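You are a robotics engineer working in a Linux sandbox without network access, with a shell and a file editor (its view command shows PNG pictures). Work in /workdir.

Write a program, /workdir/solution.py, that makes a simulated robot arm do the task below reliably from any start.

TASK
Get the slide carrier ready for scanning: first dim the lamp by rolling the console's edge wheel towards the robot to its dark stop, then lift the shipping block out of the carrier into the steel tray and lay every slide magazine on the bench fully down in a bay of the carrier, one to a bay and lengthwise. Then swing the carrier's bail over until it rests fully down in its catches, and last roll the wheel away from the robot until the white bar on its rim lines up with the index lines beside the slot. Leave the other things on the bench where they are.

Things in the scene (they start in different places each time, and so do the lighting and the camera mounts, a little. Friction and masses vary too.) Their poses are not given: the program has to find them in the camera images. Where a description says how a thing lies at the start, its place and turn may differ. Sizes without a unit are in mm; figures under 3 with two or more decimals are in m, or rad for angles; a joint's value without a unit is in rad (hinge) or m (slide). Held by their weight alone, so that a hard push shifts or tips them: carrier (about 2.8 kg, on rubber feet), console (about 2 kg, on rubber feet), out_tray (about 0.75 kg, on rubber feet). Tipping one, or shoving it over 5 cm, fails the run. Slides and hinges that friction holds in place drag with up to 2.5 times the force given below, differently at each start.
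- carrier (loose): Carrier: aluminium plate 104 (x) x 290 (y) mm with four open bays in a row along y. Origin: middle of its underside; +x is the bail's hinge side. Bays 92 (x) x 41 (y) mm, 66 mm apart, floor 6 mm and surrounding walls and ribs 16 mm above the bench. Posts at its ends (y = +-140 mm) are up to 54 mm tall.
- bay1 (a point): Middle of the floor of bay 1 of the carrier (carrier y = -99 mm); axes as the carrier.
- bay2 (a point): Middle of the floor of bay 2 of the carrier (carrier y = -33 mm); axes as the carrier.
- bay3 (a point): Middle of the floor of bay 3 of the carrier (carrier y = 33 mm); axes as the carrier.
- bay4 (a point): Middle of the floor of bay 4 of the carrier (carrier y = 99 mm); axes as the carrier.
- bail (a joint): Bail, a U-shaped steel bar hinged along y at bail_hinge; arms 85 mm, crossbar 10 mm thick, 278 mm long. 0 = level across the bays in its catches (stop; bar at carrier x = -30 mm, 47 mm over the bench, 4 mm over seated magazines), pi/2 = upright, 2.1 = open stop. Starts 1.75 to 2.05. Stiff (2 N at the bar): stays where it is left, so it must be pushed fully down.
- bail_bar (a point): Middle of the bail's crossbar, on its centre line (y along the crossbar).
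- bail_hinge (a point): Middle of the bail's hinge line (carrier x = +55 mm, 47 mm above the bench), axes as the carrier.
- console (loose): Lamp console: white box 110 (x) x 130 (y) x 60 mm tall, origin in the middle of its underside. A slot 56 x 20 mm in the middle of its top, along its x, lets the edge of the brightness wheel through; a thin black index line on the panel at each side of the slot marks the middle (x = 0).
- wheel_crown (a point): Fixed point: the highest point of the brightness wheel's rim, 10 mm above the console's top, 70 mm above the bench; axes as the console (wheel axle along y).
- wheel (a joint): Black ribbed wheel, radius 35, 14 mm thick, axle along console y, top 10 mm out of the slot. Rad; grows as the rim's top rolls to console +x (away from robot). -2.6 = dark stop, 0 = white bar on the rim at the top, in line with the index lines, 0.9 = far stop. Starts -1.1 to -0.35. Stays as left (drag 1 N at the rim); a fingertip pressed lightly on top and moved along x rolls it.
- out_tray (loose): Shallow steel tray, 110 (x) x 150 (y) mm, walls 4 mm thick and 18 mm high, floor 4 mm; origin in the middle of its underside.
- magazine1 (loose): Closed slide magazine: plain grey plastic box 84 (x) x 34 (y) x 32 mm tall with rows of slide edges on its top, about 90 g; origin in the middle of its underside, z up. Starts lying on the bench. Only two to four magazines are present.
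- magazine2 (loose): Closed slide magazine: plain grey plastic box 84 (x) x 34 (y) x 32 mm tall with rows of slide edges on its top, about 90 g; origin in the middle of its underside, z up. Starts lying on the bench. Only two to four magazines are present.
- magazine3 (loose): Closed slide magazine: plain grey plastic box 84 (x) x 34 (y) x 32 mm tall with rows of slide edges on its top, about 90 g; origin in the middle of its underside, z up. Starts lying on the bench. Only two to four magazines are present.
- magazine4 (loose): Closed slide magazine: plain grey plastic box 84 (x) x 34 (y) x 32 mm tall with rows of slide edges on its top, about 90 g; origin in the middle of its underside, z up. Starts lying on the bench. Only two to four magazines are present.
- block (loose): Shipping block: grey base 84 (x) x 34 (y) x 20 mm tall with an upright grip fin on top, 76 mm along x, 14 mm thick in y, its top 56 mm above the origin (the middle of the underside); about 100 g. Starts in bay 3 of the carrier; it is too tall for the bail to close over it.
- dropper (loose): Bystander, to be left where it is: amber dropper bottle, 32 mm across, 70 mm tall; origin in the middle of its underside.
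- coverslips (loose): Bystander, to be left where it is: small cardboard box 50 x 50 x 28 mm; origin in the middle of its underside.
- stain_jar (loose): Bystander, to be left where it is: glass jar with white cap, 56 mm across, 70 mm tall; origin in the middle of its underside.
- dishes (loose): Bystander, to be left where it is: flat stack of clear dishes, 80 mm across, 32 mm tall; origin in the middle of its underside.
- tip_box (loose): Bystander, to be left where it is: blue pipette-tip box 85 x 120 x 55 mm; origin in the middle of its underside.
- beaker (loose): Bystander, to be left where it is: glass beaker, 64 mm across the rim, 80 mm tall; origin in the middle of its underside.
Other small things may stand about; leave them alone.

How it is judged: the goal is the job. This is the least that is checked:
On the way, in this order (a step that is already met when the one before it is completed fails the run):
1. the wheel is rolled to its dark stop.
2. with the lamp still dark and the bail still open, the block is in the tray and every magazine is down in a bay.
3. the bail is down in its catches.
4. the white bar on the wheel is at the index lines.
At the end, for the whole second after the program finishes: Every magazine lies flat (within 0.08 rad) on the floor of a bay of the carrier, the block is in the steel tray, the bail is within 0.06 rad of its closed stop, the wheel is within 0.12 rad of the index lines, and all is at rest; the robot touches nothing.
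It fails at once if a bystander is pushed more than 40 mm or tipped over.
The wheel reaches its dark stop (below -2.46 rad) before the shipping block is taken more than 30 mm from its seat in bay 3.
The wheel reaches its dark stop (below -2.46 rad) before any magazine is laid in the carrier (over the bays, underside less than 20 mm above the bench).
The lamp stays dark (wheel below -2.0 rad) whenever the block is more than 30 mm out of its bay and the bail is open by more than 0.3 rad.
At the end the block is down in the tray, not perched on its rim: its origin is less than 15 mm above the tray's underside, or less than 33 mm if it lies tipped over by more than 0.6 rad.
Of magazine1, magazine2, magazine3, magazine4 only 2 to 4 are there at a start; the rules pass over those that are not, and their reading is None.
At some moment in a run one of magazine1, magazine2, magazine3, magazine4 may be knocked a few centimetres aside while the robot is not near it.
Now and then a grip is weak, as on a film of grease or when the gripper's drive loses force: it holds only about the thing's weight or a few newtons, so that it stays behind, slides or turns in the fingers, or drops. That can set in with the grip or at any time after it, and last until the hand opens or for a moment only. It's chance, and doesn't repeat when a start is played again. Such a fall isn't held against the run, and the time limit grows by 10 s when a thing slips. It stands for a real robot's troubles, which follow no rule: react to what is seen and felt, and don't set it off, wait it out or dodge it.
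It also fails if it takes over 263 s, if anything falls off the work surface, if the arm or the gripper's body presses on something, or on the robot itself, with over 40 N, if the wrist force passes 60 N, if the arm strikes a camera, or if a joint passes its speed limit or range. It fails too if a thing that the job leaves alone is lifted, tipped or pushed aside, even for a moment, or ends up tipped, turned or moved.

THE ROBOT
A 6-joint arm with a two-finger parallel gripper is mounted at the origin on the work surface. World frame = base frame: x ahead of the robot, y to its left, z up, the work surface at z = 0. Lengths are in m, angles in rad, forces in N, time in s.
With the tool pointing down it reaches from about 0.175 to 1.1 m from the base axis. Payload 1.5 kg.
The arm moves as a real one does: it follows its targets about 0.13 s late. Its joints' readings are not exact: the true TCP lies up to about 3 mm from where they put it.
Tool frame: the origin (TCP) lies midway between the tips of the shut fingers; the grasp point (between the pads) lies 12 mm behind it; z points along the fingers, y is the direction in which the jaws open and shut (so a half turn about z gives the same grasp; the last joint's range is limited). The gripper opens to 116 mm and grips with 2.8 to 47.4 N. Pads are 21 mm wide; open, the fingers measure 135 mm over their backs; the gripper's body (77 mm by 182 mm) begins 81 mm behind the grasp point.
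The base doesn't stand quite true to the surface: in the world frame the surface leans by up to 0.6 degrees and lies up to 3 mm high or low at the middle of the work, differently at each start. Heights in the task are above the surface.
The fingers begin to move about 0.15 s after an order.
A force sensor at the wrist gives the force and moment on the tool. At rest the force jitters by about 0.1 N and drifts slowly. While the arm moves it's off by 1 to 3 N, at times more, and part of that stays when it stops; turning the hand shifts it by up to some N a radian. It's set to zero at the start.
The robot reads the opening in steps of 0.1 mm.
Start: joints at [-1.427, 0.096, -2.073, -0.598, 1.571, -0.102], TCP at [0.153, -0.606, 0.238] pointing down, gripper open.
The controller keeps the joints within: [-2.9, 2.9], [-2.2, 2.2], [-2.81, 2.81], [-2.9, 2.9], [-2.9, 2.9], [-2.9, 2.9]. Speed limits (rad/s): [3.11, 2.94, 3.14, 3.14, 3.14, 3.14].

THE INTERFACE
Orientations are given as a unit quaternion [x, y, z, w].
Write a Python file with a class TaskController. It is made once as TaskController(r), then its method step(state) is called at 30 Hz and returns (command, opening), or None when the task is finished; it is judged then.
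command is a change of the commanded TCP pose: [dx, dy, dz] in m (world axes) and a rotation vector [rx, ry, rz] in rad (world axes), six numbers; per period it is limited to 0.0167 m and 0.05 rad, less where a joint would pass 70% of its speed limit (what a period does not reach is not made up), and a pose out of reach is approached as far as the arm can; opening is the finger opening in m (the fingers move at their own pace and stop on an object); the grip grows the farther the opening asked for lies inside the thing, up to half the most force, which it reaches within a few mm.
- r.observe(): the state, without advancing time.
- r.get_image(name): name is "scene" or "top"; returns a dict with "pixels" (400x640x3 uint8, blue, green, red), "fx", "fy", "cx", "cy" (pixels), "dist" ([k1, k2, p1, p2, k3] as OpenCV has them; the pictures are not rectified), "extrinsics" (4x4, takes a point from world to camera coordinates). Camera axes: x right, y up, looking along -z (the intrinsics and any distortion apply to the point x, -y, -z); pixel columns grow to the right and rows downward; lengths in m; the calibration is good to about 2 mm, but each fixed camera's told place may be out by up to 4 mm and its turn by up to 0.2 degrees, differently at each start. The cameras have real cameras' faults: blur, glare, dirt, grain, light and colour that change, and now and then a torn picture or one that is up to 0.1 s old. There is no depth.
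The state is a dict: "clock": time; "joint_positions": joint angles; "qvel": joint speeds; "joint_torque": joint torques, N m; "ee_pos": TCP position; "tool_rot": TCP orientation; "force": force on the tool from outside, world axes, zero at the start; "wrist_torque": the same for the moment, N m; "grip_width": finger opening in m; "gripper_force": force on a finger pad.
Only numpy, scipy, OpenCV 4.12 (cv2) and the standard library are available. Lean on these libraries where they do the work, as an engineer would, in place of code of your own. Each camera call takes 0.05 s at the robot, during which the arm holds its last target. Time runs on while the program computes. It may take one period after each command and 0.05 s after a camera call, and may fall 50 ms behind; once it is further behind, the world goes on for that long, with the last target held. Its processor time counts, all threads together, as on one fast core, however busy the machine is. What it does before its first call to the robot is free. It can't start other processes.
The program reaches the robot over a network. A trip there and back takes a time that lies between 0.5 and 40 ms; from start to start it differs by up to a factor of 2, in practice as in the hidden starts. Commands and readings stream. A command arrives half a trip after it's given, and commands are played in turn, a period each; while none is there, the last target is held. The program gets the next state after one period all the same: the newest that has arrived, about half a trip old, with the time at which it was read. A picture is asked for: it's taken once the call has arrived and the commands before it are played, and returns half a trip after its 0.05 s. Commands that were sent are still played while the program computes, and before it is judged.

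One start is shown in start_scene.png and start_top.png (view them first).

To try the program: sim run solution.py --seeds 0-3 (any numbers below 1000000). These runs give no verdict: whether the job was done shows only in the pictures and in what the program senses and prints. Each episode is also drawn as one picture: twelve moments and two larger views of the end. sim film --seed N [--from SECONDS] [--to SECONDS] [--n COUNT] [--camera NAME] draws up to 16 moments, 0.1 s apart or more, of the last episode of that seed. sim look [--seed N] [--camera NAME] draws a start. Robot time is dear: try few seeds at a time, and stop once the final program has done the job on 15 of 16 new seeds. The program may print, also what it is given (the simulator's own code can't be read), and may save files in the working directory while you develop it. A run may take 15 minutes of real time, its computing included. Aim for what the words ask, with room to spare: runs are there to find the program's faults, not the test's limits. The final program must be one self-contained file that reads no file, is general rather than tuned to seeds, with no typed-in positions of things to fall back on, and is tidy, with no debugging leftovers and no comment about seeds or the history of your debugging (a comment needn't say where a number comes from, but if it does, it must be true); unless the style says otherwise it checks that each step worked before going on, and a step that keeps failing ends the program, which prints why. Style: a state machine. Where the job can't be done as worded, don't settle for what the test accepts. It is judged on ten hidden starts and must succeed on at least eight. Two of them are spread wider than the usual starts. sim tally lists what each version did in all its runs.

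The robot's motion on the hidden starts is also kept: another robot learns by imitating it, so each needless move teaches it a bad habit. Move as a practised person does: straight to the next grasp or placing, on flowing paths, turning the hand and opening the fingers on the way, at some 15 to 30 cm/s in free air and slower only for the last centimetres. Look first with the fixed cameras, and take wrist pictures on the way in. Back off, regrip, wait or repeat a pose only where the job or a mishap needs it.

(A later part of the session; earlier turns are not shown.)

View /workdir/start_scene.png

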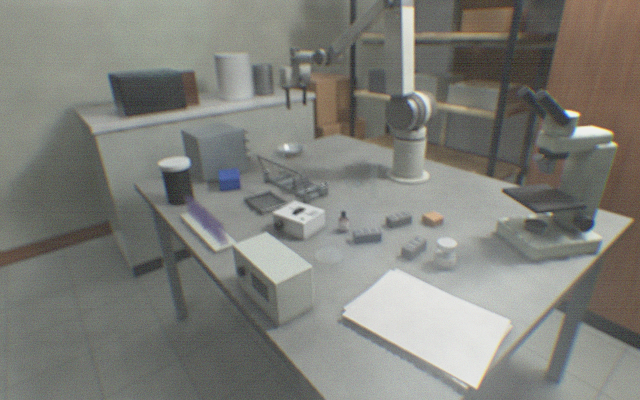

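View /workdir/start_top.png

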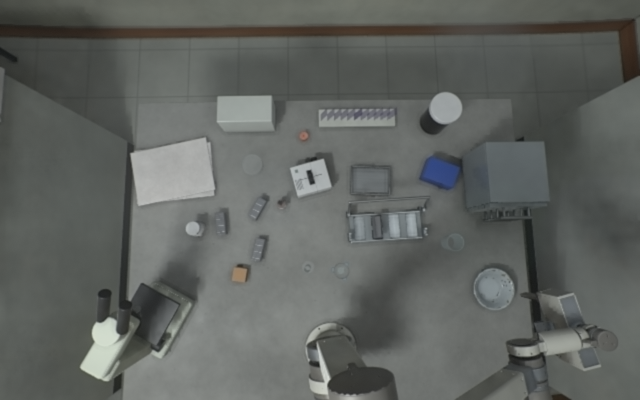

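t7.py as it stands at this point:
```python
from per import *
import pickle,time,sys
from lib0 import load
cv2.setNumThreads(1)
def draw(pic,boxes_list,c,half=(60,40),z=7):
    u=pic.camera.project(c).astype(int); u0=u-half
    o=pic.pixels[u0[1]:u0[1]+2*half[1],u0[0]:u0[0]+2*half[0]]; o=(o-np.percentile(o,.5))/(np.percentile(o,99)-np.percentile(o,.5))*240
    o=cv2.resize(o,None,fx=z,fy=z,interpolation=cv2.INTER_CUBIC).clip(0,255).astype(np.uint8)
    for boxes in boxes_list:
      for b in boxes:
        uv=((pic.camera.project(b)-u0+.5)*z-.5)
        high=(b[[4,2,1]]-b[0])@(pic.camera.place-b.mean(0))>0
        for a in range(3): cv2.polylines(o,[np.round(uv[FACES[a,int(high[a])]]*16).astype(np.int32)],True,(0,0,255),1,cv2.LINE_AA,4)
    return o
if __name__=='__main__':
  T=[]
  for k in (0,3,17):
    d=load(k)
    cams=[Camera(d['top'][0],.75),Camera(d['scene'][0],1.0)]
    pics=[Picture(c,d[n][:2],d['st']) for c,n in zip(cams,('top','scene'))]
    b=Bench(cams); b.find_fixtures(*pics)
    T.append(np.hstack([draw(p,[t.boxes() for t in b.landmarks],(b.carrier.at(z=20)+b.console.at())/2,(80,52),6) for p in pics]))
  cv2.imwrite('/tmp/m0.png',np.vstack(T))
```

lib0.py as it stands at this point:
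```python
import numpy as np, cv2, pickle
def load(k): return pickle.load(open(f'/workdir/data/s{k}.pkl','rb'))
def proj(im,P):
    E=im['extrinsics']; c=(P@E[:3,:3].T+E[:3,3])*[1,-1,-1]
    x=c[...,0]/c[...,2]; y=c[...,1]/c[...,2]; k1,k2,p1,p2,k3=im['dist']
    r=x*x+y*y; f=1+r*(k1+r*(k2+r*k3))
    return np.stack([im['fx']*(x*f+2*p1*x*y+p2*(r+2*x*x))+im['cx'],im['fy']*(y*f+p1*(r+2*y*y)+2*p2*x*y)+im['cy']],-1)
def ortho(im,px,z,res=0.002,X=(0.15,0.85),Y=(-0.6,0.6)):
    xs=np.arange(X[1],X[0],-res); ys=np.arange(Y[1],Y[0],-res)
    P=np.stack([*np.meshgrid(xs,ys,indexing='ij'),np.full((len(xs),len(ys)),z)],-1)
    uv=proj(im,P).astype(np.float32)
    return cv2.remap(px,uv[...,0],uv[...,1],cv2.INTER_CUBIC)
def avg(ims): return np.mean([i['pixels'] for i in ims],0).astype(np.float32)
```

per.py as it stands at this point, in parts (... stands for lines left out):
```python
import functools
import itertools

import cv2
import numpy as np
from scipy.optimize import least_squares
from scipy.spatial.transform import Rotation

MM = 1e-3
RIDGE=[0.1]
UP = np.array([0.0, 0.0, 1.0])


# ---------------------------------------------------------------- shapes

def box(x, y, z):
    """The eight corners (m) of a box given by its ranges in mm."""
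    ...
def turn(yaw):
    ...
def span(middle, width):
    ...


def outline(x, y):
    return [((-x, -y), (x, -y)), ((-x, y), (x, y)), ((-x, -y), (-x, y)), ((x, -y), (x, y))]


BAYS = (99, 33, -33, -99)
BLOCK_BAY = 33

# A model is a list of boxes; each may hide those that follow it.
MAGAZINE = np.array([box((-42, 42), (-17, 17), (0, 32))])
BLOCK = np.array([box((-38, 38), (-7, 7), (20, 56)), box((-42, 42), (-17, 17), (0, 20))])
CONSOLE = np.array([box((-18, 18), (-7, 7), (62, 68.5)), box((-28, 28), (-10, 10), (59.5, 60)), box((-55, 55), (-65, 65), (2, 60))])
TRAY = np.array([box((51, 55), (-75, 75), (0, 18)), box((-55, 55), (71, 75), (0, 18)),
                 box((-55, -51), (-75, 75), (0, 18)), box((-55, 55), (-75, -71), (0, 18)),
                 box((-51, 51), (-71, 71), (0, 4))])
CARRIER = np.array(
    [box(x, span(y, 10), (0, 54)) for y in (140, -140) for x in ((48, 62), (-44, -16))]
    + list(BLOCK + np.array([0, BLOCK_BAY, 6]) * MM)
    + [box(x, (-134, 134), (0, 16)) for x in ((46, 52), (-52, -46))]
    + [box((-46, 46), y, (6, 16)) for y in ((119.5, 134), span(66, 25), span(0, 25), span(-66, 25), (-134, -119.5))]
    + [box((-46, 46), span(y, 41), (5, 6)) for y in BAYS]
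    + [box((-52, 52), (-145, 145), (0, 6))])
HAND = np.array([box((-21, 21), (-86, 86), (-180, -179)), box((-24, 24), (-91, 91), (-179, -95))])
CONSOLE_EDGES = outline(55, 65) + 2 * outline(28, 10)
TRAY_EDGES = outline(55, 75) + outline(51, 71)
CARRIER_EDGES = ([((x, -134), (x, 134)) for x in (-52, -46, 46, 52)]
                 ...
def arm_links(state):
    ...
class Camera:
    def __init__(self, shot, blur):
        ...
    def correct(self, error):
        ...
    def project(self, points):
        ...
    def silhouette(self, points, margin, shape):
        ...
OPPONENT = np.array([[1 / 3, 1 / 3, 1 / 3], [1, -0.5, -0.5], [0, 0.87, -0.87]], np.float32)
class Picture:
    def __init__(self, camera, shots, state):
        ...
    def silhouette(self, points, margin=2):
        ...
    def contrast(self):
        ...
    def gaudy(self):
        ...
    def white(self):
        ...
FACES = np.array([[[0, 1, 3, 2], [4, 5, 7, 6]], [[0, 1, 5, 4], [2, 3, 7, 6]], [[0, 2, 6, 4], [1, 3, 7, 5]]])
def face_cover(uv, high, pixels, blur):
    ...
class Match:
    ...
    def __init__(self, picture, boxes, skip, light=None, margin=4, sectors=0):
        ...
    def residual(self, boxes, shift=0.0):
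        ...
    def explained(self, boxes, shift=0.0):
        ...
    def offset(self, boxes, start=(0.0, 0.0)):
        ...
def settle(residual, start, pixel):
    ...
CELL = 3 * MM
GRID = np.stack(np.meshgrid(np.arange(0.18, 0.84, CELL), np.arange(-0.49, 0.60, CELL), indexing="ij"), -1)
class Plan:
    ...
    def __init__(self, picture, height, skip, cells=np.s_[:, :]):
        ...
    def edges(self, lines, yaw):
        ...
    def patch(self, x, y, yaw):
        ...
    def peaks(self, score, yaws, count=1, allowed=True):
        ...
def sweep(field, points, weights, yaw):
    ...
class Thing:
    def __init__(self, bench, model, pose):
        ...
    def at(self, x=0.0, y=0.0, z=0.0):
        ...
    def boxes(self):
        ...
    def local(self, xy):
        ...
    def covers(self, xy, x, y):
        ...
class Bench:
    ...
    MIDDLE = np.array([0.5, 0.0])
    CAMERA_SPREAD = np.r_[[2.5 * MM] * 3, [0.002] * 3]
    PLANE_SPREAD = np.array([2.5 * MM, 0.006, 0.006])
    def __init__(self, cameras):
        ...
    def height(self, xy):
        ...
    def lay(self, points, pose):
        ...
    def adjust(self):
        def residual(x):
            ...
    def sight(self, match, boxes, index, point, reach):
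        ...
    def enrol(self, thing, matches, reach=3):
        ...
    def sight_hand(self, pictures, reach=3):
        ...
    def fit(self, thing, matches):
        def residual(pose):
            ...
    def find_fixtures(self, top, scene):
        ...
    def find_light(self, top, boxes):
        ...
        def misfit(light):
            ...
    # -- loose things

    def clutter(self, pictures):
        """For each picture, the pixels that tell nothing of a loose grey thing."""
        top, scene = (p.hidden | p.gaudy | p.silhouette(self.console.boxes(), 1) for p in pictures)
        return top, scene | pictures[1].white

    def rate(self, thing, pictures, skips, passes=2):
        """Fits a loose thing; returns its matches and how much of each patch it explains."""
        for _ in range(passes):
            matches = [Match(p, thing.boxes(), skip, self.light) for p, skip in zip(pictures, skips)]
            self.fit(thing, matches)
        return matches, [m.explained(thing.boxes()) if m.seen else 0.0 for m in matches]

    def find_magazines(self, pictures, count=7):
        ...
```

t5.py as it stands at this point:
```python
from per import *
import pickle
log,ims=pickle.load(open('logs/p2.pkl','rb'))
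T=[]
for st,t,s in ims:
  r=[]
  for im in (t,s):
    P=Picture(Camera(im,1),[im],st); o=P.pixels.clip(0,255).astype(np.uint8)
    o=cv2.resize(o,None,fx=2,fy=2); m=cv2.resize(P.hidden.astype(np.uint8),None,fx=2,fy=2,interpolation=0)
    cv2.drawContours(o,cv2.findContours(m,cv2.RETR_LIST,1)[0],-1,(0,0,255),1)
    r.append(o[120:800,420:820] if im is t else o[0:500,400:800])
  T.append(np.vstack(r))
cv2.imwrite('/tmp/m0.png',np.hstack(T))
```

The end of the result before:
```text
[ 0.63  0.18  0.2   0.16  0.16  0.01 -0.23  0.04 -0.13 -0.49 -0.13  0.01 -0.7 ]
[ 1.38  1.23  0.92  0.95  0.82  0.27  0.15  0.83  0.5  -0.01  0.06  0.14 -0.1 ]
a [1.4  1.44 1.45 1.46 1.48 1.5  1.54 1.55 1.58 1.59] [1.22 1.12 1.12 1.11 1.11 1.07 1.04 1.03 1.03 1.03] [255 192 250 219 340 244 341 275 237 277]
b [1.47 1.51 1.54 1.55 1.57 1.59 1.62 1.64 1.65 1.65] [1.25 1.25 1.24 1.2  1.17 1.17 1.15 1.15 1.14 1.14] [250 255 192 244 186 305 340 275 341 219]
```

```bash
cd /workdir; cat > head.py <<'E'
"""Gets the slide carrier ready for scanning.

Things are found in the two fixed cameras by a coarse search for their outlines and a fine fit of box
models. The cameras are calibrated as the job goes on, against each other, the hand and what it touches.
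A state machine does the job; each state is a generator that yields once per control period and returns
the next state.
"""
E
python3 - <<'E'
s=open('/workdir/per.py').read()
s=s.replace("RIDGE[0]","0.1").replace("\nRIDGE=[0.1]","")
s=s[:s.index("    def rate(self, thing")]
s+='''    def fit_loose(self, thing, pictures, skips):
        for _ in range(2):
            matches = [Match(p, thing.boxes(), skip, self.light) for p, skip in zip(pictures, skips)]
            self.fit(thing, matches)
        return matches

    def top_face(self, thing, picture, image, xs, ys):
        points = np.dstack([*np.meshgrid(xs, ys, indexing="ij"), np.full((len(xs), len(ys)), 32)]) * MM
        uv = picture.camera.project(self.lay(points, thing.pose)).astype(np.float32)
        return cv2.remap(image, uv, None, cv2.INTER_LINEAR)

    def stripes(self, thing, top):
        """How strongly a magazine's upper face shows slide edges, which run across it."""
        face = np.log(self.top_face(thing, top, top.pixels, range(-39, 40, 3), range(-9, 10, 3)).mean(2) + 10)
        across, along = (np.sqrt((np.diff(face, 2, axis=a).mean(1 - a) ** 2).mean()) for a in (0, 1))
        return 10 * (across - along)

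    def find_magazines(self, pictures, count, near=None, radius=0.0):
        """Likely magazines on the open bench (or within `radius` of `near`), best first, with their evidence."""
        cells = np.s_[:, :]
        if near is not None:
            low, high = (np.maximum((near[:2] + r - GRID[0, 0]) / CELL, 0).astype(int) for r in (-radius - 0.06, radius + 0.06))
            cells = np.s_[low[0]:high[0], low[1]:high[1]]
        skips = self.clutter(pictures)
        plan, oblique = (Plan(p, 32 * MM + self.plane[0], skip, cells) for p, skip in zip(pictures, skips))
        plan.cos, plan.sin = 0.6 * plan.cos + 0.4 * oblique.cos, 0.6 * plan.sin + 0.4 * oblique.sin
        free = ~(self.carrier.covers(plan.grid, 62, 155) | self.tray.covers(plan.grid, 68, 88)
                 | self.console.covers(plan.grid, 68, 78))
        if near is not None:
            free &= np.linalg.norm(plan.grid - near[:2], axis=2) < radius
        found = []
        for pose, score in plan.peaks(lambda yaw: plan.edges(outline(42, 17), yaw) + 0.4 * plan.patch(42, 17, yaw),
                                      np.arange(-9, 9) * np.pi / 18, count, free):
            if score < 0.4 or any(other.covers(pose, 60, 30) for other in found if other.evidence > MAGAZINE_EVIDENCE):
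                continue
            thing = Thing(self, MAGAZINE, pose)
            thing.matches = self.fit_loose(thing, pictures, skips)
            thing.evidence = min(score, 0.9) + self.likeness(thing, pictures[0])
            found.append(thing)
        found.sort(key=lambda thing: -thing.evidence)
        return [t for i, t in enumerate(found) if not any(other.covers(t.pose, 70, 38) for other in found[:i])]

    def likeness(self, thing, top):
        """Evidence that a fitted box is a magazine: a good fit, a striped grey top, plain bench around it."""
        boxes = thing.boxes()
        explained = [m.explained(boxes) if m.seen else 0.0 for m in thing.matches]
        shade = np.median(self.top_face(thing, top, top.contrast, range(-36, 37, 6), range(-12, 13, 6))[..., 0])
        around = top.contrast[top.silhouette(boxes, 6) & ~top.silhouette(boxes, 2) & ~top.hidden, 0]
        glare = np.percentile(around, 75) if len(around) else 0.0
        return (sum(explained) / 4 + max(explained) / 2 + np.clip(self.stripes(thing, top), 0, 0.3)
                - 3 * max(abs(shade) - 0.18, 0) - 2 * max(glare - 0.07, 0))

    # -- bail and wheel

    def bail_points(self, angle):
        """Points along the bail's arms and crossbar in the world."""
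        bar = bail_bar(angle)
        ends = [(HINGE[0], -139, HINGE[1]), (bar[0], -139, bar[1]), (bar[0], 139, bar[1]), (HINGE[0], 139, HINGE[1])]
        return self.lay(np.vstack([np.linspace(a, b, 40) for a, b in zip(ends, ends[1:])]) * MM, self.carrier.pose)

    def find_bail(self, pictures):
        """The angle of the open bail: where its crossbar shows as a thin line in both pictures."""
        def line(picture, angle):
            uv = picture.camera.project(self.bail_points(angle)[42:78])
            along = (uv[-1] - uv[0]) / np.linalg.norm(uv[-1] - uv[0])
            rows = (uv + np.multiply.outer(np.arange(-3, 3.1, 0.75), along[::-1] * [1, -1])[:, None]).astype(np.float32)
            rows = np.log(cv2.remap(picture.pixels, rows, None, cv2.INTER_LINEAR).mean(2) + 10)
            rows = np.median(rows - (rows[0] + rows[-1]) / 2, 1)
            return np.sqrt(np.mean(np.minimum(abs(rows), abs(rows[::-1])) ** 2))

        return max(np.arange(1.6, 2.11, 0.02), key=lambda angle: sum(line(p, angle) for p in pictures))

    def find_wheel_bar(self, top):
        """The wheel's angle from its white bar, or None if the bar doesn't show in the slot."""
        self.fit(self.console, [Match(top, self.console.boxes(), top.hidden, sectors=8)])
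        angles = np.arange(-0.7, 0.71, 0.02)
        rim = np.array([[self.console.at(WHEEL_RADIUS * np.sin(a), y, WHEEL_AXLE + WHEEL_RADIUS * np.cos(a))
                         for y in (-3, 0, 3)] for a in angles])
        profile = cv2.remap(top.pixels, top.camera.project(rim).astype(np.float32), None, cv2.INTER_CUBIC).mean((1, 2))
        panel = np.percentile(top.pixels[top.silhouette(self.console.boxes(), 1)].mean(1), 75)
        peaks, shape = find_peaks(profile, prominence=0.12 * (panel - profile.min()), width=0)
        if not len(peaks):
            return None
        best = shape["prominences"].argmax()
        return angles[0] + 0.02 * (shape["left_ips"][best] + shape["right_ips"][best]) / 2
'''
s=s.replace("from scipy.spatial","from scipy.signal import find_peaks\nfrom scipy.spatial")
s=s.replace("BLOCK_BAY = 33\n","""BLOCK_BAY = 33
HINGE = np.array([55, 47])
WHEEL_RADIUS, WHEEL_AXLE, WHEEL_DARK = 35, 35, -2.6
MAGAZINE_EVIDENCE = 1.45


def bail_bar(angle):
    \"\"\"Carrier x and z (mm) of the bail's crossbar.\"\"\"
    return HINGE + 85 * np.array([-np.cos(angle), np.sin(angle)])

""")
open('/workdir/per2.py','w').write(s)
E
cat > ctl.py <<'E'


# ---------------------------------------------------------------- moving the hand

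PERIOD = 1 / 30
SPEED, ACCELERATION = 0.28, 0.8
METRIC = np.array([1, 1, 1, 0.22, 0.22])  # a pose is x, y, z, yaw, lean; turns count as this many m a radian
FINGER = 10.5  # half the width of a fingertip, mm


def orientation(pose):
    """The hand points down, its jaws along y turned by yaw, its body leaning towards x by lean."""
    return Rotation.from_euler("ZYX", [pose[3], pose[4], np.pi])


def rounded(poses, radius):
    """Densely sampled path through the poses with its corners rounded."""
    keep = np.linalg.norm(np.diff(poses, axis=0) * METRIC, axis=1) > 1e-4
    poses = np.vstack([poses[:1], poses[1:][keep]])
    t = np.linspace(0, 1, 25)[:, None]
    parts = [poses[:1]]
    for i in range(1, len(poses) - 1):
        ends = []
        for j in (i - 1, i + 1):
            most = 0.7 if j in (0, len(poses) - 1) else 0.5
            ends.append(poses[i] + (poses[j] - poses[i]) * min(most, radius / np.linalg.norm((poses[j] - poses[i]) * METRIC)))
        parts.append((1 - t) ** 2 * ends[0] + 2 * t * (1 - t) * poses[i] + t ** 2 * ends[1])
    points = np.vstack([*parts, poses[-1:]])
    length = np.r_[0, np.cumsum(np.linalg.norm(np.diff(points, axis=0) * METRIC, axis=1))]
    even = np.linspace(0, length[-1], int(length[-1] / MM) + 3)
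    return np.column_stack([np.interp(even, length, column) for column in points.T]), even


def timed(poses, radius, speed, landing, overrun):
    """One pose for each period. The speed falls to `landing` as the point `overrun` before the end draws near."""
    points, length = rounded(np.array(poses, float), radius)
    step = length[1]
    if step < 1e-6:
        return points[-1:]
    bend = np.r_[0, np.linalg.norm(np.diff(points * METRIC, 2, axis=0), axis=1) / step ** 2, 0]
    limit = np.minimum(speed, np.sqrt(1.3 * ACCELERATION / (bend + 1e-6)))
    if landing:
        limit = np.minimum(limit, landing + 3.0 * np.maximum(length[-1] - overrun - length, 0))
    limit[[0, -1]] = 0.005
    gain = 2 * ACCELERATION * length
    square = np.minimum.accumulate(limit ** 2 - gain) + gain
    pace = np.sqrt(np.minimum.accumulate((square + gain)[::-1])[::-1] - gain)
    times = np.r_[0, np.cumsum(2 * step / (pace[1:] + pace[:-1]))]
    ticks = np.linspace(0, times[-1], int(times[-1] / PERIOD) + 2)[1:]
    return np.column_stack([np.interp(ticks, times, column) for column in points.T])


class Mishap(Exception):
    """A step did not work out."""


class Dropped(Mishap):
    pass


class Hand:
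    """The commanded pose and opening, the latest readings, and the moves built on them."""

    def __init__(self, state):
        self.state = state
        self.sent_position, self.sent_orientation = np.array(state["ee_pos"]), Rotation.from_quat(state["tool_rot"])
        self.pose = np.r_[self.sent_position, self.sent_orientation.as_euler("ZYX")[0], 0.0]
        self.opening = state["grip_width"]
        self.held_width = None
        self.zero = np.zeros(6)

    def command(self):
        wanted = orientation(self.pose)
        shift, twist = self.pose[:3] - self.sent_position, (wanted * self.sent_orientation.inv()).as_rotvec()
        shift, twist = (v * min(1, most / (np.linalg.norm(v) + 1e-12)) for v, most in ((shift, 0.016), (twist, 0.048)))
        self.sent_position = self.sent_position + shift
        self.sent_orientation = Rotation.from_rotvec(twist) * self.sent_orientation
        return np.r_[shift, twist], float(self.opening)

    @property
    def position(self):
        return np.array(self.state["ee_pos"])

    @property
    def wrench(self):
        return np.r_[self.state["force"], self.state["wrist_torque"]] - self.zero

    @property
    def force(self):
        return self.wrench[:3]

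    def wait(self, seconds):
        for _ in range(round(seconds / PERIOD)):
            yield

    def travel(self, poses, radius=0.05, speed=SPEED, landing=0.0, overrun=0.0, touch=None, most=15.0, opening=None):
        """Follows a path. With `touch` (N), stops and returns True when the end of the path meets something."""
        path = timed([self.pose, *poses], radius, speed, landing, overrun)
        start = self.pose
        for pose in [*path, *[path[-1]] * (4 if touch else 0)]:
            self.pose = pose.copy()
            if opening is not None and np.linalg.norm(self.position - start[:3]) > 0.035:
                self.opening = opening
            yield
            if self.held_width and self.state["grip_width"] < self.held_width - 4 * MM:
                yield from self.halt(path, pose)
                raise Dropped("it slipped out of the fingers")
            arriving = np.linalg.norm(self.position - path[-1, :3]) < 0.05 and np.linalg.norm(pose[:2] - path[-1, :2]) < 0.01
            if touch and arriving and self.force[2] > touch:
                self.pose[2] = self.position[2] - 1 * MM
                return True
            if np.linalg.norm(self.force) > most:
                self.pose[:3] = self.position + 3 * MM * self.force / np.linalg.norm(self.force)
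                raise Mishap("the hand ran into something")
            if np.linalg.norm(self.force) < 2.0 and (touch is None or not arriving):
                self.zero += 0.05 * self.wrench
        return False

    def halt(self, path, pose):
        """Brakes along the path."""
        index = np.abs(path - pose).sum(1).argmin()
        for ahead in np.cumsum(np.linspace(0.85, 0.15, 6)):
            self.pose = np.array([np.interp(index + ahead, np.arange(len(path)), column) for column in path.T])
            yield

    def fingers_still(self):
        """Waits until the fingers have stopped."""
        for _ in range(45):
            before = self.state["grip_width"]
            yield
            if abs(self.state["grip_width"] - before) < 0.4 * MM:
                return


# ---------------------------------------------------------------- the job

LOW_FLIGHT, HIGH_FLIGHT = 92, 158  # mm above the bench: over the bottles and the console; over the open bail
MAGAZINE_GRIP, BLOCK_GRIP = 15.5, 38  # height of the fingertips above the underside of the thing held, mm
PRESS = 6.5  # on the wheel, N
STROKE = 24  # how far the fingertip goes to either side of the wheel's crown, mm
TRIES = 5


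def rim_contact(u):
    """With the fingertip u mm from the crown: the rim's angle under it, and how far it has rolled the wheel."""
    flat = np.clip(u, -FINGER, FINGER)
    angle = np.arcsin(np.clip((u - flat) / WHEEL_RADIUS, -0.9, 0.9))
    return angle, angle + flat / WHEEL_RADIUS


class TaskController:
    def __init__(self, r):
        cv2.setNumThreads(1)
        self.robot = r
        self.hand = Hand(r.observe())
        self.bench = None
        self.magazines, self.free_bays = [], list(BAYS)
        self.bail_angle = self.wheel_angle = None
        self.failures = collections.Counter()
        self.machine = self.run()

    def step(self, state):
        self.hand.state = state
        try:
            next(self.machine)
        except StopIteration:
            return None
        return self.hand.command()

    def run(self):
        state = self.survey
        while state:
            try:
                state = yield from state()
            except Mishap as mishap:
                name = state.__name__
                self.failures[name] += 1
                self.say(f"{name}: {mishap}")
                if self.failures[name] >= TRIES:
                    self.say(f"giving up: {name} failed {TRIES} times")
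                    return
                state = yield from self.recover(state, mishap)
        self.say("done")

    def say(self, text):
        print(f"{self.hand.state['clock']:6.1f} s  {text}")

    def recover(self, state, mishap):
        yield from self.hand.wait(0.2)
        return None

    # -- helpers

    def look(self, frames=1, cameras=2):
        shots = [[self.robot.get_image(name) for _ in range(frames)] for name in ("top", "scene")[:cameras]]
        if self.bench is None:
            self.bench = Bench([Camera(shots[0][0], blur=0.75), Camera(shots[1][0], blur=1.0)])
        state = self.robot.observe()
        return [Picture(camera, s, state) for camera, s in zip(self.bench.cameras, shots)]

    def at_height(self, pose, mm):
        return np.r_[pose[:2], self.bench.height(pose) + mm * MM, pose[3:]]

    def route(self, goal, hang=0.0):
        """Way up from here, across and down to `goal`, for a load that hangs `hang` mm below the fingertips."""
        carrier, start = self.bench.carrier, self.hand.pose
        reach = 45 if hang else 20

        def meets_bail(places):
            x, y = np.vstack([carrier.local(np.linspace(a, b, 60)) for a, b in zip(places, places[1:])]).T
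            bar = bail_bar(self.bail_angle)[0]
            return self.bail_angle > 0.3 and ((abs(y) < 185) & (x > HINGE[0] - 3 - reach) & (x < bar + 8 + reach)).any()

        places = [start[:2], goal[:2]]
        ends = carrier.local(np.array(places))
        if meets_bail(places):
            side = np.sign(ends[abs(ends[:, 1]).argmax(), 1])
            detour = [places[0], carrier.at(-10, side * 200)[:2], places[1]]
            if abs(ends[:, 1]).max() > 185 and not meets_bail(detour):
                places = detour
        # Swing round the base rather than cutting in towards it, where glassware may stand.
        line = np.vstack([np.linspace(a, b, 30) for a, b in zip(places, places[1:])])
        radii = np.linalg.norm(line, axis=1)
        least = min(radii[0], radii[-1], 0.45)
        if radii.min() < least - 0.015:
            places.insert(radii.argmin() // 30 + 1, line[radii.argmin()] * least / radii.min())
        height = (HIGH_FLIGHT if meets_bail(places) else LOW_FLIGHT) + hang
        covered = np.r_[0, np.cumsum(np.linalg.norm(np.diff(places, axis=0), axis=1))] + 1e-9
        share = covered / covered[-1 if len(places) < 3 else -2 if abs(ends[1, 1]) < 150 and hang else -1]
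        way = [self.at_height(np.r_[place, 0, start[3:] + min(s, 1) * (goal[3:] - start[3:])], height)
               for place, s in zip(places, share)]
        if start[2] > way[0][2]:
            way = way[1:]
        return way + [goal]

    def calibrate(self, pictures):
        self.bench.sight_hand(pictures)
        self.bench.adjust()

    def note_touch(self, point, mm):
        """The fingertips, at `point`, are known to be `mm` above the bench."""
        self.bench.touches.append(point - mm * MM * UP)

    # -- states

    def survey(self):
        pictures = self.look(frames=2)
        bench = self.bench
        bench.find_fixtures(*pictures)
        self.magazines = [m for m in bench.find_magazines(pictures, 9) if m.evidence > MAGAZINE_EVIDENCE][:4]
        for magazine in self.magazines:
            bench.enrol(magazine, magazine.matches)
        bench.adjust()
        self.bail_angle = bench.find_bail(pictures)
        self.say(f"found {len(self.magazines)} magazines; the bail stands at {self.bail_angle:.2f} rad")
        yield
        return self.dim_lamp

    def wheel_pose(self, u, above=0.0):
        console = self.bench.console
        height = WHEEL_AXLE + WHEEL_RADIUS * np.cos(rim_contact(u)[0]) + above
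        return np.r_[console.at(u, 0, height), console.pose[2], 0]

    def stroke(self, way, amount=np.inf, start=STROKE):
        """Rolls the wheel with one stroke towards console +x (way = 1) or -x (-1), by `amount` rad at most.
        Returns how far it rolled and whether it met its stop."""
        hand, console = self.hand, self.bench.console
        u = -way * start
        landing = self.wheel_pose(u, -8)
        if np.linalg.norm(hand.pose[:2] - landing[:2]) < 0.07:
            path = [self.at_height(hand.pose, 80), self.at_height(landing, 80), landing]
        else:
            path = self.route(landing)
        hand.opening = 0.0 if hand.pose[2] > 0.1 else hand.opening
        if not (yield from hand.travel(path, landing=0.018, overrun=10 * MM, touch=1.8, opening=0.0)):
            raise Mishap("the fingertip did not meet the wheel")
        offset = hand.position[2] - self.wheel_pose(u)[2] - 2 * MM
        first = rim_contact(console.local(hand.position)[0])[1]
        along = turn(console.pose[2])[:, 0]
        speed, drags, crown, blocked, rolled = 0.0, [], [], 0, 0.0
        for _ in range(150):
            here = console.local(hand.position)[0]
            angle, phase = rim_contact(here)
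            rolled = way * (phase - first)
            ahead, up = hand.force @ along, hand.force[2]
            drag = -way * (ahead * np.cos(angle) - up * np.sin(angle))
            usual = np.median(drags) if len(drags) > 8 else 2.5
            blocked = blocked + 1 if drag > max(usual + 1.8, 3.2) else 0
            if up > 3:
                drags.append(drag)
                if abs(here) < FINGER - 3:
                    crown.append(hand.position)
            left = min((amount - rolled) * WHEEL_RADIUS, STROKE - way * here) - 0.17 * speed
            if blocked >= 4 or left < 0.3:
                break
            speed = min(speed + 8, 50, 7 + 4 * left)
            u += way * speed * PERIOD
            offset += np.clip(2.5 * (up - PRESS), -15, 15) * MM * PERIOD
            hand.pose = self.wheel_pose(u) + np.r_[0, 0, offset, 0, 0]
            yield
        if len(crown) > 4:
            self.note_touch(np.median(crown, 0), WHEEL_AXLE + WHEEL_RADIUS)
        hand.pose[:2] = self.wheel_pose(here + way * (0.17 * speed if blocked < 4 else 0))[:2]
        return rolled + 0.17 * speed / WHEEL_RADIUS, blocked >= 4

    def dim_lamp(self):
        total = 0.0
        for _ in range(4):
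            rolled, stopped = yield from self.stroke(-1)
            total += rolled
            if stopped and total > 1.3:
                self.wheel_angle = WHEEL_DARK
                self.say(f"the wheel met its dark stop after {total:.2f} rad")
                yield from self.hand.travel([self.hand.pose + np.r_[0, 0, 8 * MM, 0, 0]], most=25)
                yield from self.hand.wait(0.1)
                self.calibrate(self.look())
                return self.pick_block
        raise Mishap("the wheel's dark stop was not felt")

    def grip(self, width):
        """Shuts the fingers on a thing `width` mm wide, and looks at the hand meanwhile."""
        hand = self.hand
        hand.opening = (width - 9) * MM
        yield from hand.wait(0.17)
        pictures = self.look()
        self.calibrate(pictures)
        yield
        yield from hand.fingers_still()
        if abs(hand.state["grip_width"] / MM - width) > 3:
            raise Mishap(f"the fingers shut to {hand.state['grip_width'] / MM:.0f} mm instead of {width}")
        hand.held_width = hand.state["grip_width"]
        self.grip_height = (hand.position[2] - self.bench.height(hand.position)) / MM

    def release(self, width):
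        """Opens the fingers to `width` mm and returns pictures taken meanwhile."""
        hand = self.hand
        hand.held_width, hand.opening = None, width * MM
        yield from hand.wait(0.1)
        pictures = self.look()
        self.follow_magazines(pictures)
        yield
        yield from hand.fingers_still()

    def follow_magazines(self, pictures):
        self.magazines.sort(key=lambda m: np.linalg.norm(m.pose[:2] - self.bench.carrier.pose[:2]))

    def pick_block(self):
        carrier = self.bench.carrier
        goal = np.r_[carrier.at(0, BLOCK_BAY, 6 + BLOCK_GRIP), carrier.pose[2], 0]
        if (yield from self.hand.travel(self.route(goal), landing=0.04, touch=5, opening=40 * MM)):
            raise Mishap("a finger landed on the block")
        yield from self.grip(14)
        self.grip_height -= 6
        return self.place_block

    def place_block(self):
        hand, tray, carrier = self.hand, self.bench.tray, self.bench.carrier
        goal = np.r_[tray.at(0, 0, 4 + self.grip_height - 6), tray.pose[2], 0]
        # If the bail overhangs the tray, come down beyond it and move in underneath.
        beyond = max(bail_bar(self.bail_angle)[0] + 62 - carrier.local(goal)[0], 0) * MM
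        outside = goal + np.r_[beyond * turn(carrier.pose[2])[:, 0], 0, 0]
        height = HIGH_FLIGHT + self.grip_height
        path = [self.at_height(hand.pose, height), self.at_height(outside, height)]
        if beyond:
            path += [self.at_height(outside, self.grip_height + 65), self.at_height(goal, self.grip_height + 40)]
        if not (yield from hand.travel(path + [goal], landing=0.015, overrun=6 * MM, touch=3)):
            raise Mishap("the block did not meet the tray's floor")
        self.say(f"block down, {(hand.position[2] - goal[2]) / MM - 6:+.1f} mm from the height expected")
        yield from self.release(34)
        return self.pick_magazine

    def hand_clearance(self, pose):
        """Least distance (mm) between the hand's body and the bail."""
        local = orientation(pose).inv().apply(self.bench.bail_points(self.bail_angle) - pose[:3]) / MM
        return np.linalg.norm(np.maximum(abs(local - [0, 0, -140]) - [30, 91, 47], 0), axis=1).min() - 5

    def pick_magazine(self):
        magazine = self.magazines[0]
        yaw = (magazine.pose[2] - self.bench.carrier.pose[2] + np.pi / 2) % np.pi - np.pi / 2 + self.bench.carrier.pose[2]
        goals = [np.r_[magazine.at(z=MAGAZINE_GRIP + 5 * abs(lean)), yaw, lean] for lean in np.arange(0, -0.65, -0.1)]
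        goal = max(goals, key=lambda g: min(4, *[self.hand_clearance(g + np.r_[0, 0, z, 0, 0]) for z in (0, 0.02)]))
        if (yield from self.hand.travel(self.route(goal), landing=0.04, touch=5, opening=54 * MM)):
            raise Mishap("the hand landed on something")
        yield from self.grip(34)
        return self.place_magazine

    def place_magazine(self):
        hand, carrier = self.hand, self.bench.carrier
        bay = self.free_bays[0]
        goal = np.r_[carrier.at(0, bay, 6 + self.grip_height - 6), carrier.pose[2], hand.pose[4]]
        if not (yield from hand.travel(self.route(goal, self.grip_height), landing=0.015, overrun=6 * MM, touch=3)):
            raise Mishap("the magazine did not meet the bay's floor")
        high = (hand.position[2] - goal[2]) / MM - 6
        self.say(f"magazine down, {high:+.1f} mm from the height expected")
        self.magazines.pop(0)
        self.free_bays.remove(bay)
        yield from self.release(48)
        return self.pick_magazine if self.magazines else self.close_bail

    def close_bail(self):
        hand, carrier = self.hand, self.bench.carrier

        def beside(angle, x, z):
            bar = bail_bar(angle) + [x, z]
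            return np.r_[carrier.at(bar[0], 0, bar[1]), carrier.pose[2], 0]

        # Push the bar over with the side of the fingers, then press it home with their tips.
        side, handover = FINGER + 5, 0.75
        behind = beside(self.bail_angle + 0.1, side + 3, -8)
        path = [self.at_height(hand.pose, HIGH_FLIGHT - 5), self.at_height(behind, HIGH_FLIGHT - 5), behind]
        yield from hand.travel(path, radius=0.03, opening=0.0)
        angles = np.linspace(self.bail_angle, handover, 12)
        path = [beside(a, side, z) for a, z in zip(angles, np.linspace(-7, -12, 12))]
        path += [beside(handover, side + 5, 0), beside(handover, side + 2, 13), beside(handover, 4, 12)]
        angles = np.linspace(handover, 0, 8)
        path += [beside(a, x, 5) for a, x in zip(angles, np.linspace(4, -2, 8))] + [beside(0, -2, -7)]
        if not (yield from hand.travel(path, speed=0.12, landing=0.015, overrun=12 * MM, touch=11, most=25)):
            raise Mishap("the bail's stop was not felt")
        high = (hand.position[2] - beside(0, 0, 5)[2]) / MM
        self.say(f"bail down, {high:+.1f} mm from the height expected")
        if high > 3.5:
            raise Mishap("the bail stopped short of its catches")
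        self.bail_angle = 0.0
        return self.set_wheel

    def set_wheel(self):
        for _ in range(4):
            way, amount = -np.sign(self.wheel_angle), abs(self.wheel_angle)
            if amount < 0.06:
                break
            start = np.clip(amount * WHEEL_RADIUS - FINGER, amount * WHEEL_RADIUS / 2, STROKE)
            rolled, _ = yield from self.stroke(way, amount, min(start, STROKE))
            self.wheel_angle += way * rolled
        return self.check_wheel

    def check_wheel(self):
        hand, console = self.hand, self.bench.console
        aside = self.at_height(np.r_[console.pose[:2] + [-0.02, -0.13], hand.pose[2:]], 130)
        yield from hand.travel([self.at_height(hand.pose, 105), aside], most=25)
        yield from hand.wait(0.2)
        angle = self.bench.find_wheel_bar(self.look(frames=2, cameras=1)[0])
        self.say(f"wheel reckoned at {self.wheel_angle:+.3f}, seen at {angle}")
        return None
E
cat > tail.py <<'E'


import pickle, os, time
_Base = TaskController
class TaskController(_Base):
    def __init__(self, r):
        self.log=[]; self.pics=[]; self.cur=''; self.said=[]
        outer=self
        class Spy:
            def observe(s): 
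                st=r.observe(); outer.pics.append(('state',st)); return st
            def get_image(s,n):
                im=r.get_image(n); outer.pics.append((n,im)); return im
        super().__init__(Spy())
    def say(self,t):
        self.said.append((self.hand.state['clock'],t)); super().say(t)
    def step(self, st):
        try: c=super().step(st)
        except Exception:
            import traceback; traceback.print_exc(file=__import__('sys').stdout); c=None
        h=self.hand; g=self.machine; names=[]
        while g is not None and hasattr(g,'gi_yieldfrom'): names.append(g.__name__); g=g.gi_yieldfrom
        self.log.append(dict(st,cp=h.pose.copy(),w=h.opening,tag='/'.join(names[1:]),F=h.force.copy()))
        if c is None:
            b=self.bench; f='logs/r%d_%d.pkl'%(time.time()%1e6,os.getpid())
            hs=[(b.cameras.index(cam),p,cam.project(p)-uv,1/np.linalg.norm(w,axis=0)) for cam,i,p,uv,w in b.sightings if i<0]
            pickle.dump(dict(log=self.log,pics=self.pics,said=self.said,plane=b.plane,errors=b.errors,poses=[t.pose for t in b.landmarks],hs=hs,touches=b.touches,light=b.light),open(f,'wb')); print(f)
        return c
E
cat > mk.sh <<'E'
cat head.py per2.py ctl.py | sed 's/^import functools/import collections\nimport functools/' > solution.py; cat solution.py tail.py > dev.py
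E
sh mk.sh; cat > t11.py <<'E'
from solution import *
from t7 import draw
from lib0 import load
from multiprocessing import Pool
import time
np.set_printoptions(precision=2,suppress=True,linewidth=220)
def one(k):
    d=load(k); t0=time.process_time()
    cams=[Camera(d['top'][0],.75),Camera(d['scene'][0],1.0)]
    pics=[Picture(c,d[n][:2],d['st']) for c,n in zip(cams,('top','scene'))]
    b=Bench(cams); b.find_fixtures(*pics); M=b.find_magazines(pics,9); G=[m for m in M if m.evidence>MAGAZINE_EVIDENCE]
    for m in G: b.enrol(m,m.matches)
    b.adjust(); a=b.find_bail(pics); t1=time.process_time(); w=b.find_wheel_bar(pics[0])
    o=draw(pics[0],[t.boxes()[-1:] for t in b.landmarks],np.array([.5,.02,0]),(135,70),1.75 if 0 else 2)
    u0=cams[0].project(np.array([.5,.02,0])).astype(int)-(135,70)
    for u in cams[0].project(b.bail_points(a))[::8]: cv2.circle(o,np.round((u-u0+.5)*2-.5).astype(int),1,(0,255,0),-1)
    cv2.putText(o,f'{k} {w and round(w,2)}',(3,15),0,.5,(0,255,255),1)
    return k,np.array([m.evidence for m in M]),a,t1-t0,o
if __name__=='__main__':
  with Pool(4) as p: Q=p.map(one,range(56))
  E=np.sort(np.concatenate([q[1] for q in Q])); print(E[(E>1.1)&(E<1.8)]); print(np.array([q[2] for q in Q]),np.mean([q[3] for q in Q]))
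  cv2.imwrite('/tmp/m0.png',np.vstack([np.hstack([q[4] for q in Q[i:i+4]]) for i in range(24,56,4)]))
E
export OMP_NUM_THREADS=1 OPENBLAS_NUM_THREADS=1; python3 t11.py
```

View /tmp/m0.png

```text
[1.1  1.11 1.12 1.14 1.16 1.17 1.19 1.19 1.2  1.21 1.26 1.49 1.49 1.57 1.62 1.64 1.64 1.67 1.69 1.72 1.74 1.75 1.76 1.77 1.77 1.8 ]
[1.6  1.86 1.64 1.82 1.9  1.98 1.84 1.78 1.96 1.94 1.62 2.   1.96 1.76 1.98 1.88 1.96 1.94 1.9  1.64 1.86 1.84 1.74 1.9  2.06 1.98 2.   1.82 1.9  1.9  1.84 1.92 2.04 1.82 1.98 1.9  1.86 1.88 2.02 1.84 1.88 1.88 1.98
 1.84 1.86 1.78 1.98 1.9  1.96 1.7  1.88 1.98 1.7  1.6  1.74 1.8 ] 1.0603365544642858
```

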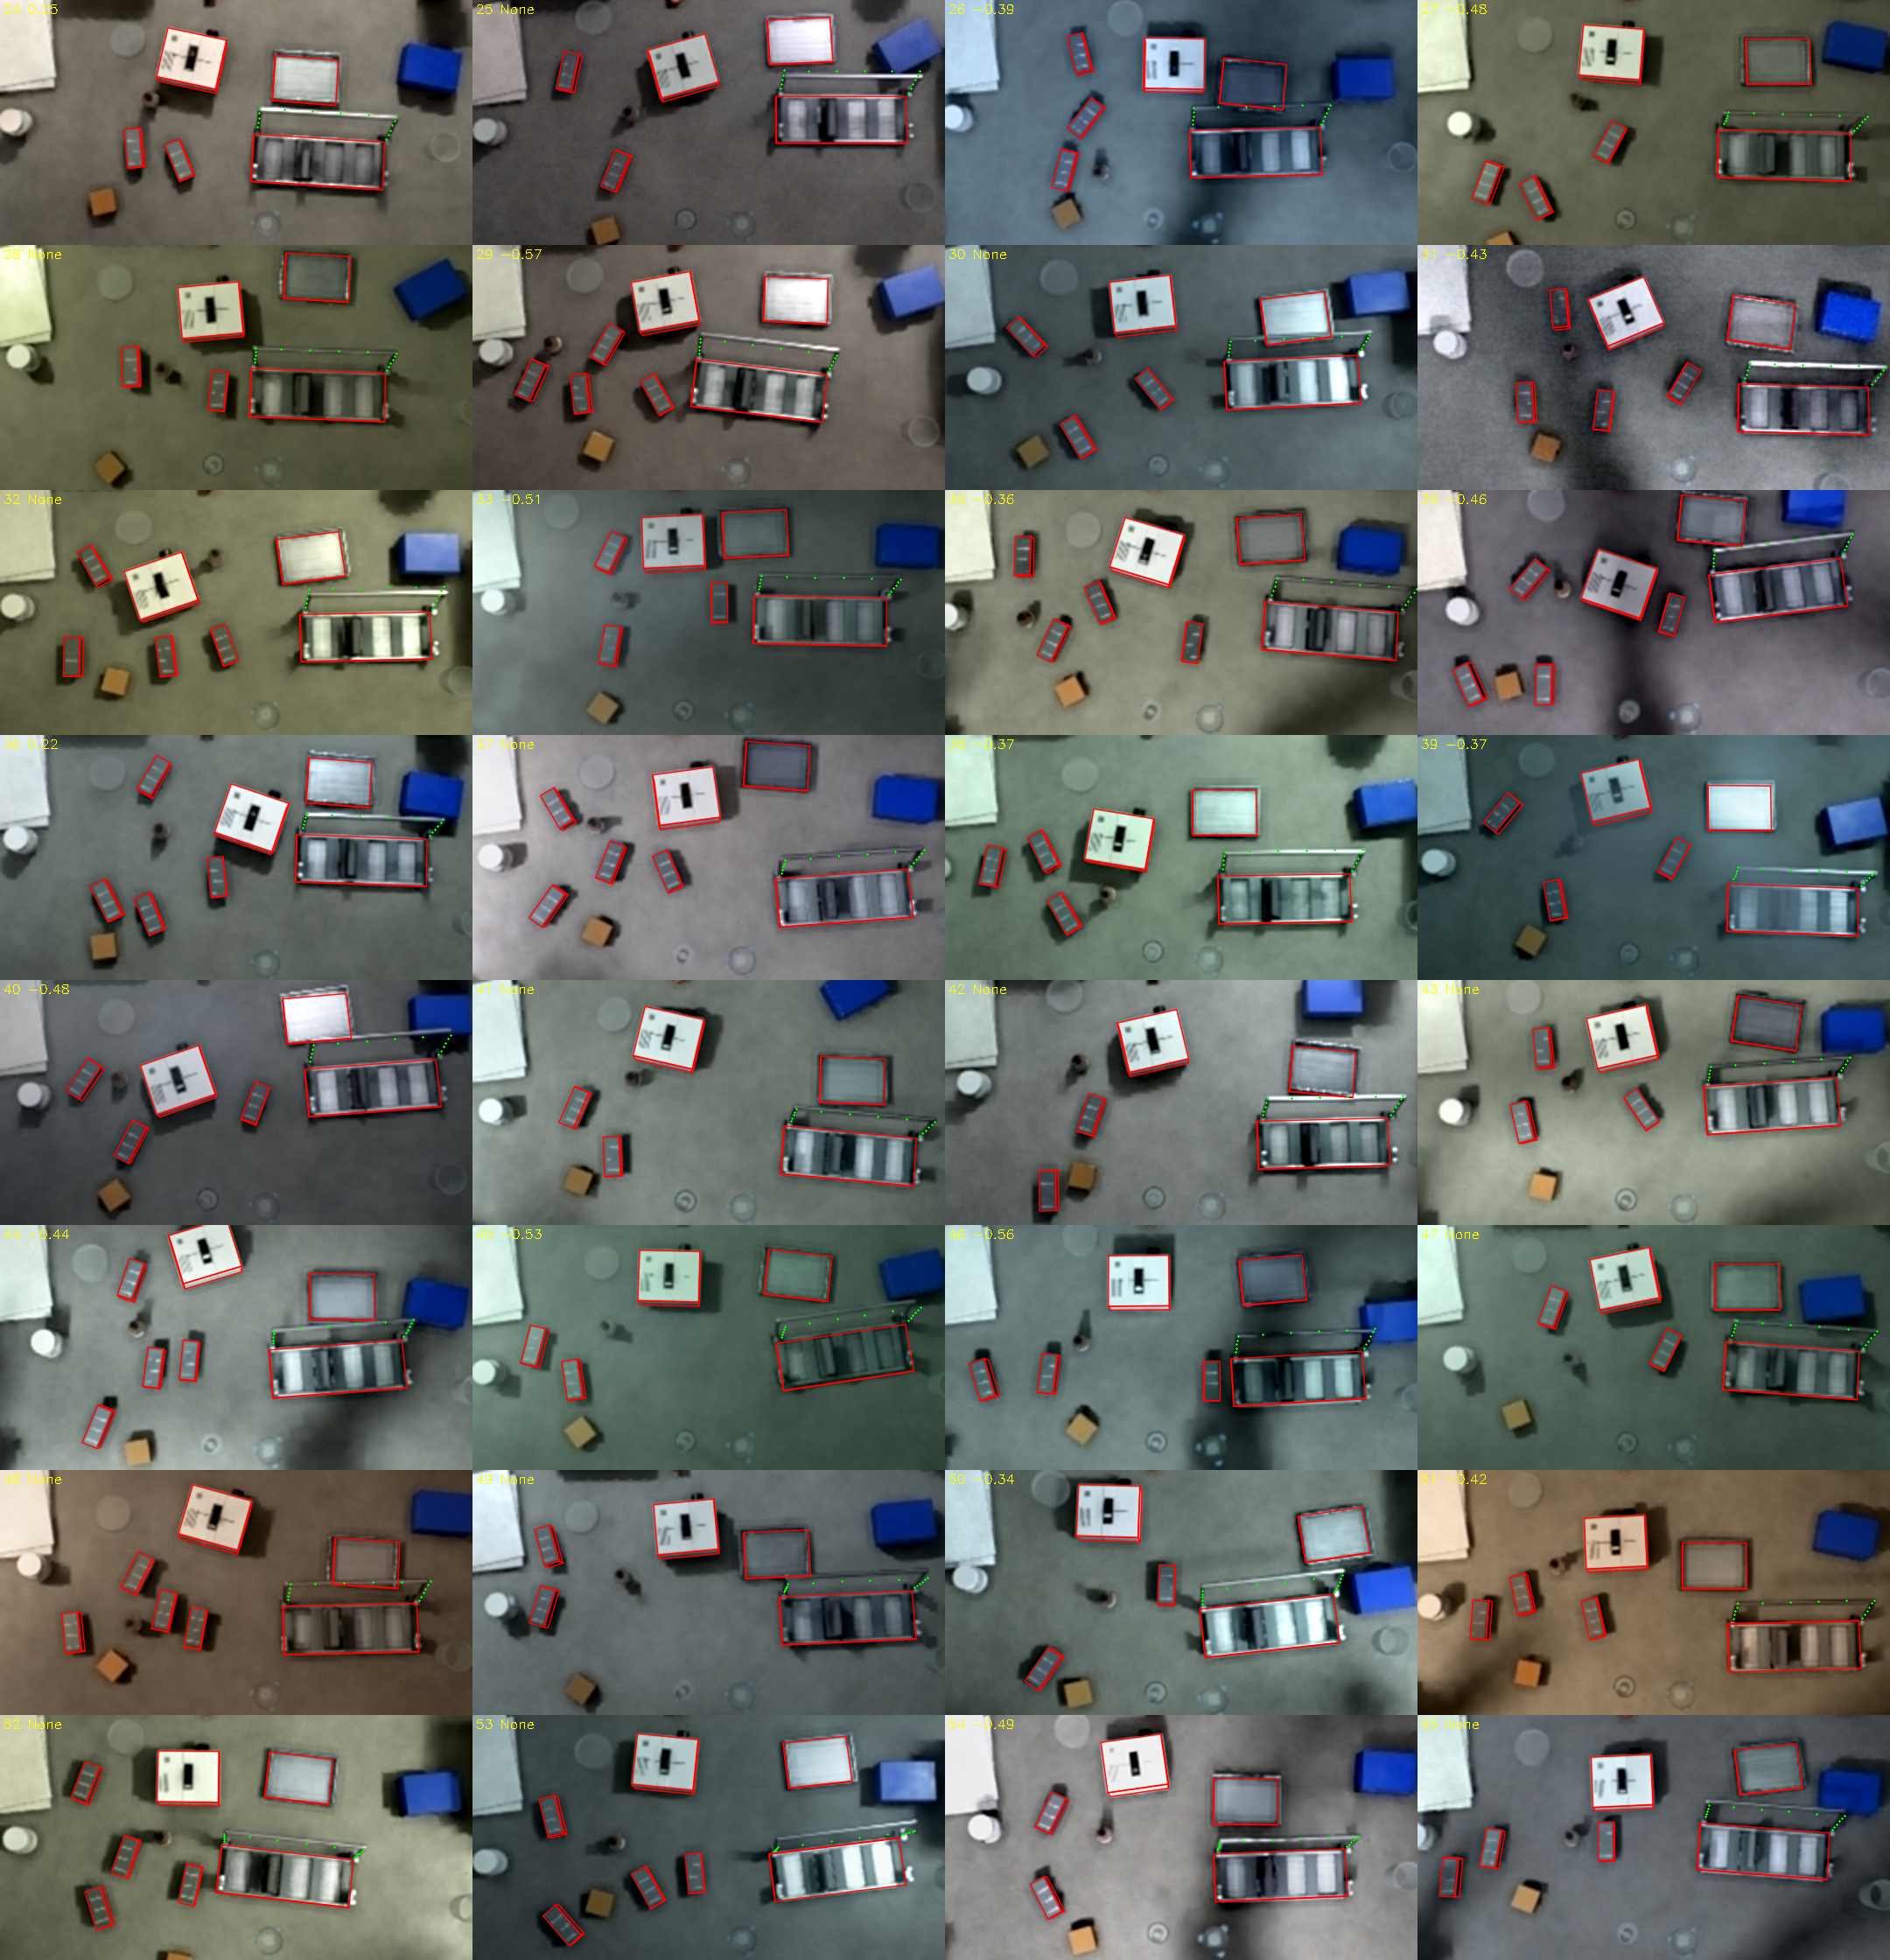

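```bash
cd /workdir; sed -i 's/MAGAZINE_EVIDENCE = 1.45/MAGAZINE_EVIDENCE = 1.38/; s/np.arange(1.6, 2.11, 0.02), key=lambda angle: sum(line(p, angle) for p in pictures))/np.arange(1.73, 2.08, 0.02), key=lambda angle: sum(np.sqrt(line(p, angle)) for p in pictures))/' per2.py; sh mk.sh; sim run dev.py --seeds 10
cat > show.py <<'E'
import pickle,sys,glob,os,numpy as np
np.set_printoptions(precision=1,suppress=True,linewidth=220)
def last(n=0): return sorted(glob.glob('/workdir/logs/r*.pkl'),key=os.path.getmtime)[-1-n]
if __name__=='__main__':
  f=sys.argv[1]; d=pickle.load(open(last(int(f)) if f.isdigit() else f,'rb')); a,b,n=float(sys.argv[2]),float(sys.argv[3]),int(sys.argv[4])
  print(d['plane']*1e3,d['errors']*1e3,[p*[1e3,1e3,100] for p in d['poses']])
  for l in [l for l in d['log'] if a<=l['clock']<=b][::n]: print('%.2f'%l['clock'],l['tag'],l['cp']*[1e3,1e3,1e3,100,100],(l['ee_pos']-l['cp'][:3])*1e3,l['F'],l['wrist_torque']*100,'%.0f %.1f %.1f'%(l['w']*1e3,l['grip_width']*1e3,l['gripper_force']))
E
```

```text
seed 10: ran (27.35 s, 1.23 s of it while the program computed)
  peaks (forces smoothed over 0.04 s; joint_speed as a share of its limit): {'wrist_N': 43.4, 'joint_speed': 0.3}
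  printed:
       0.0 s  found 3 magazines; the bail stands at 1.83 rad
       9.8 s  the wheel met its dark stop after 2.58 rad
      16.8 s  block down, -2.3 mm from the height expected
      22.8 s  magazine down, +9.9 mm from the height expected
      25.9 s  pick_magazine: the hand landed on something
      26.1 s  done
    logs/r220628_27605.pkl
seed 10 drawn, picture: /workdir/pics/film_59_10.png
1 run
```

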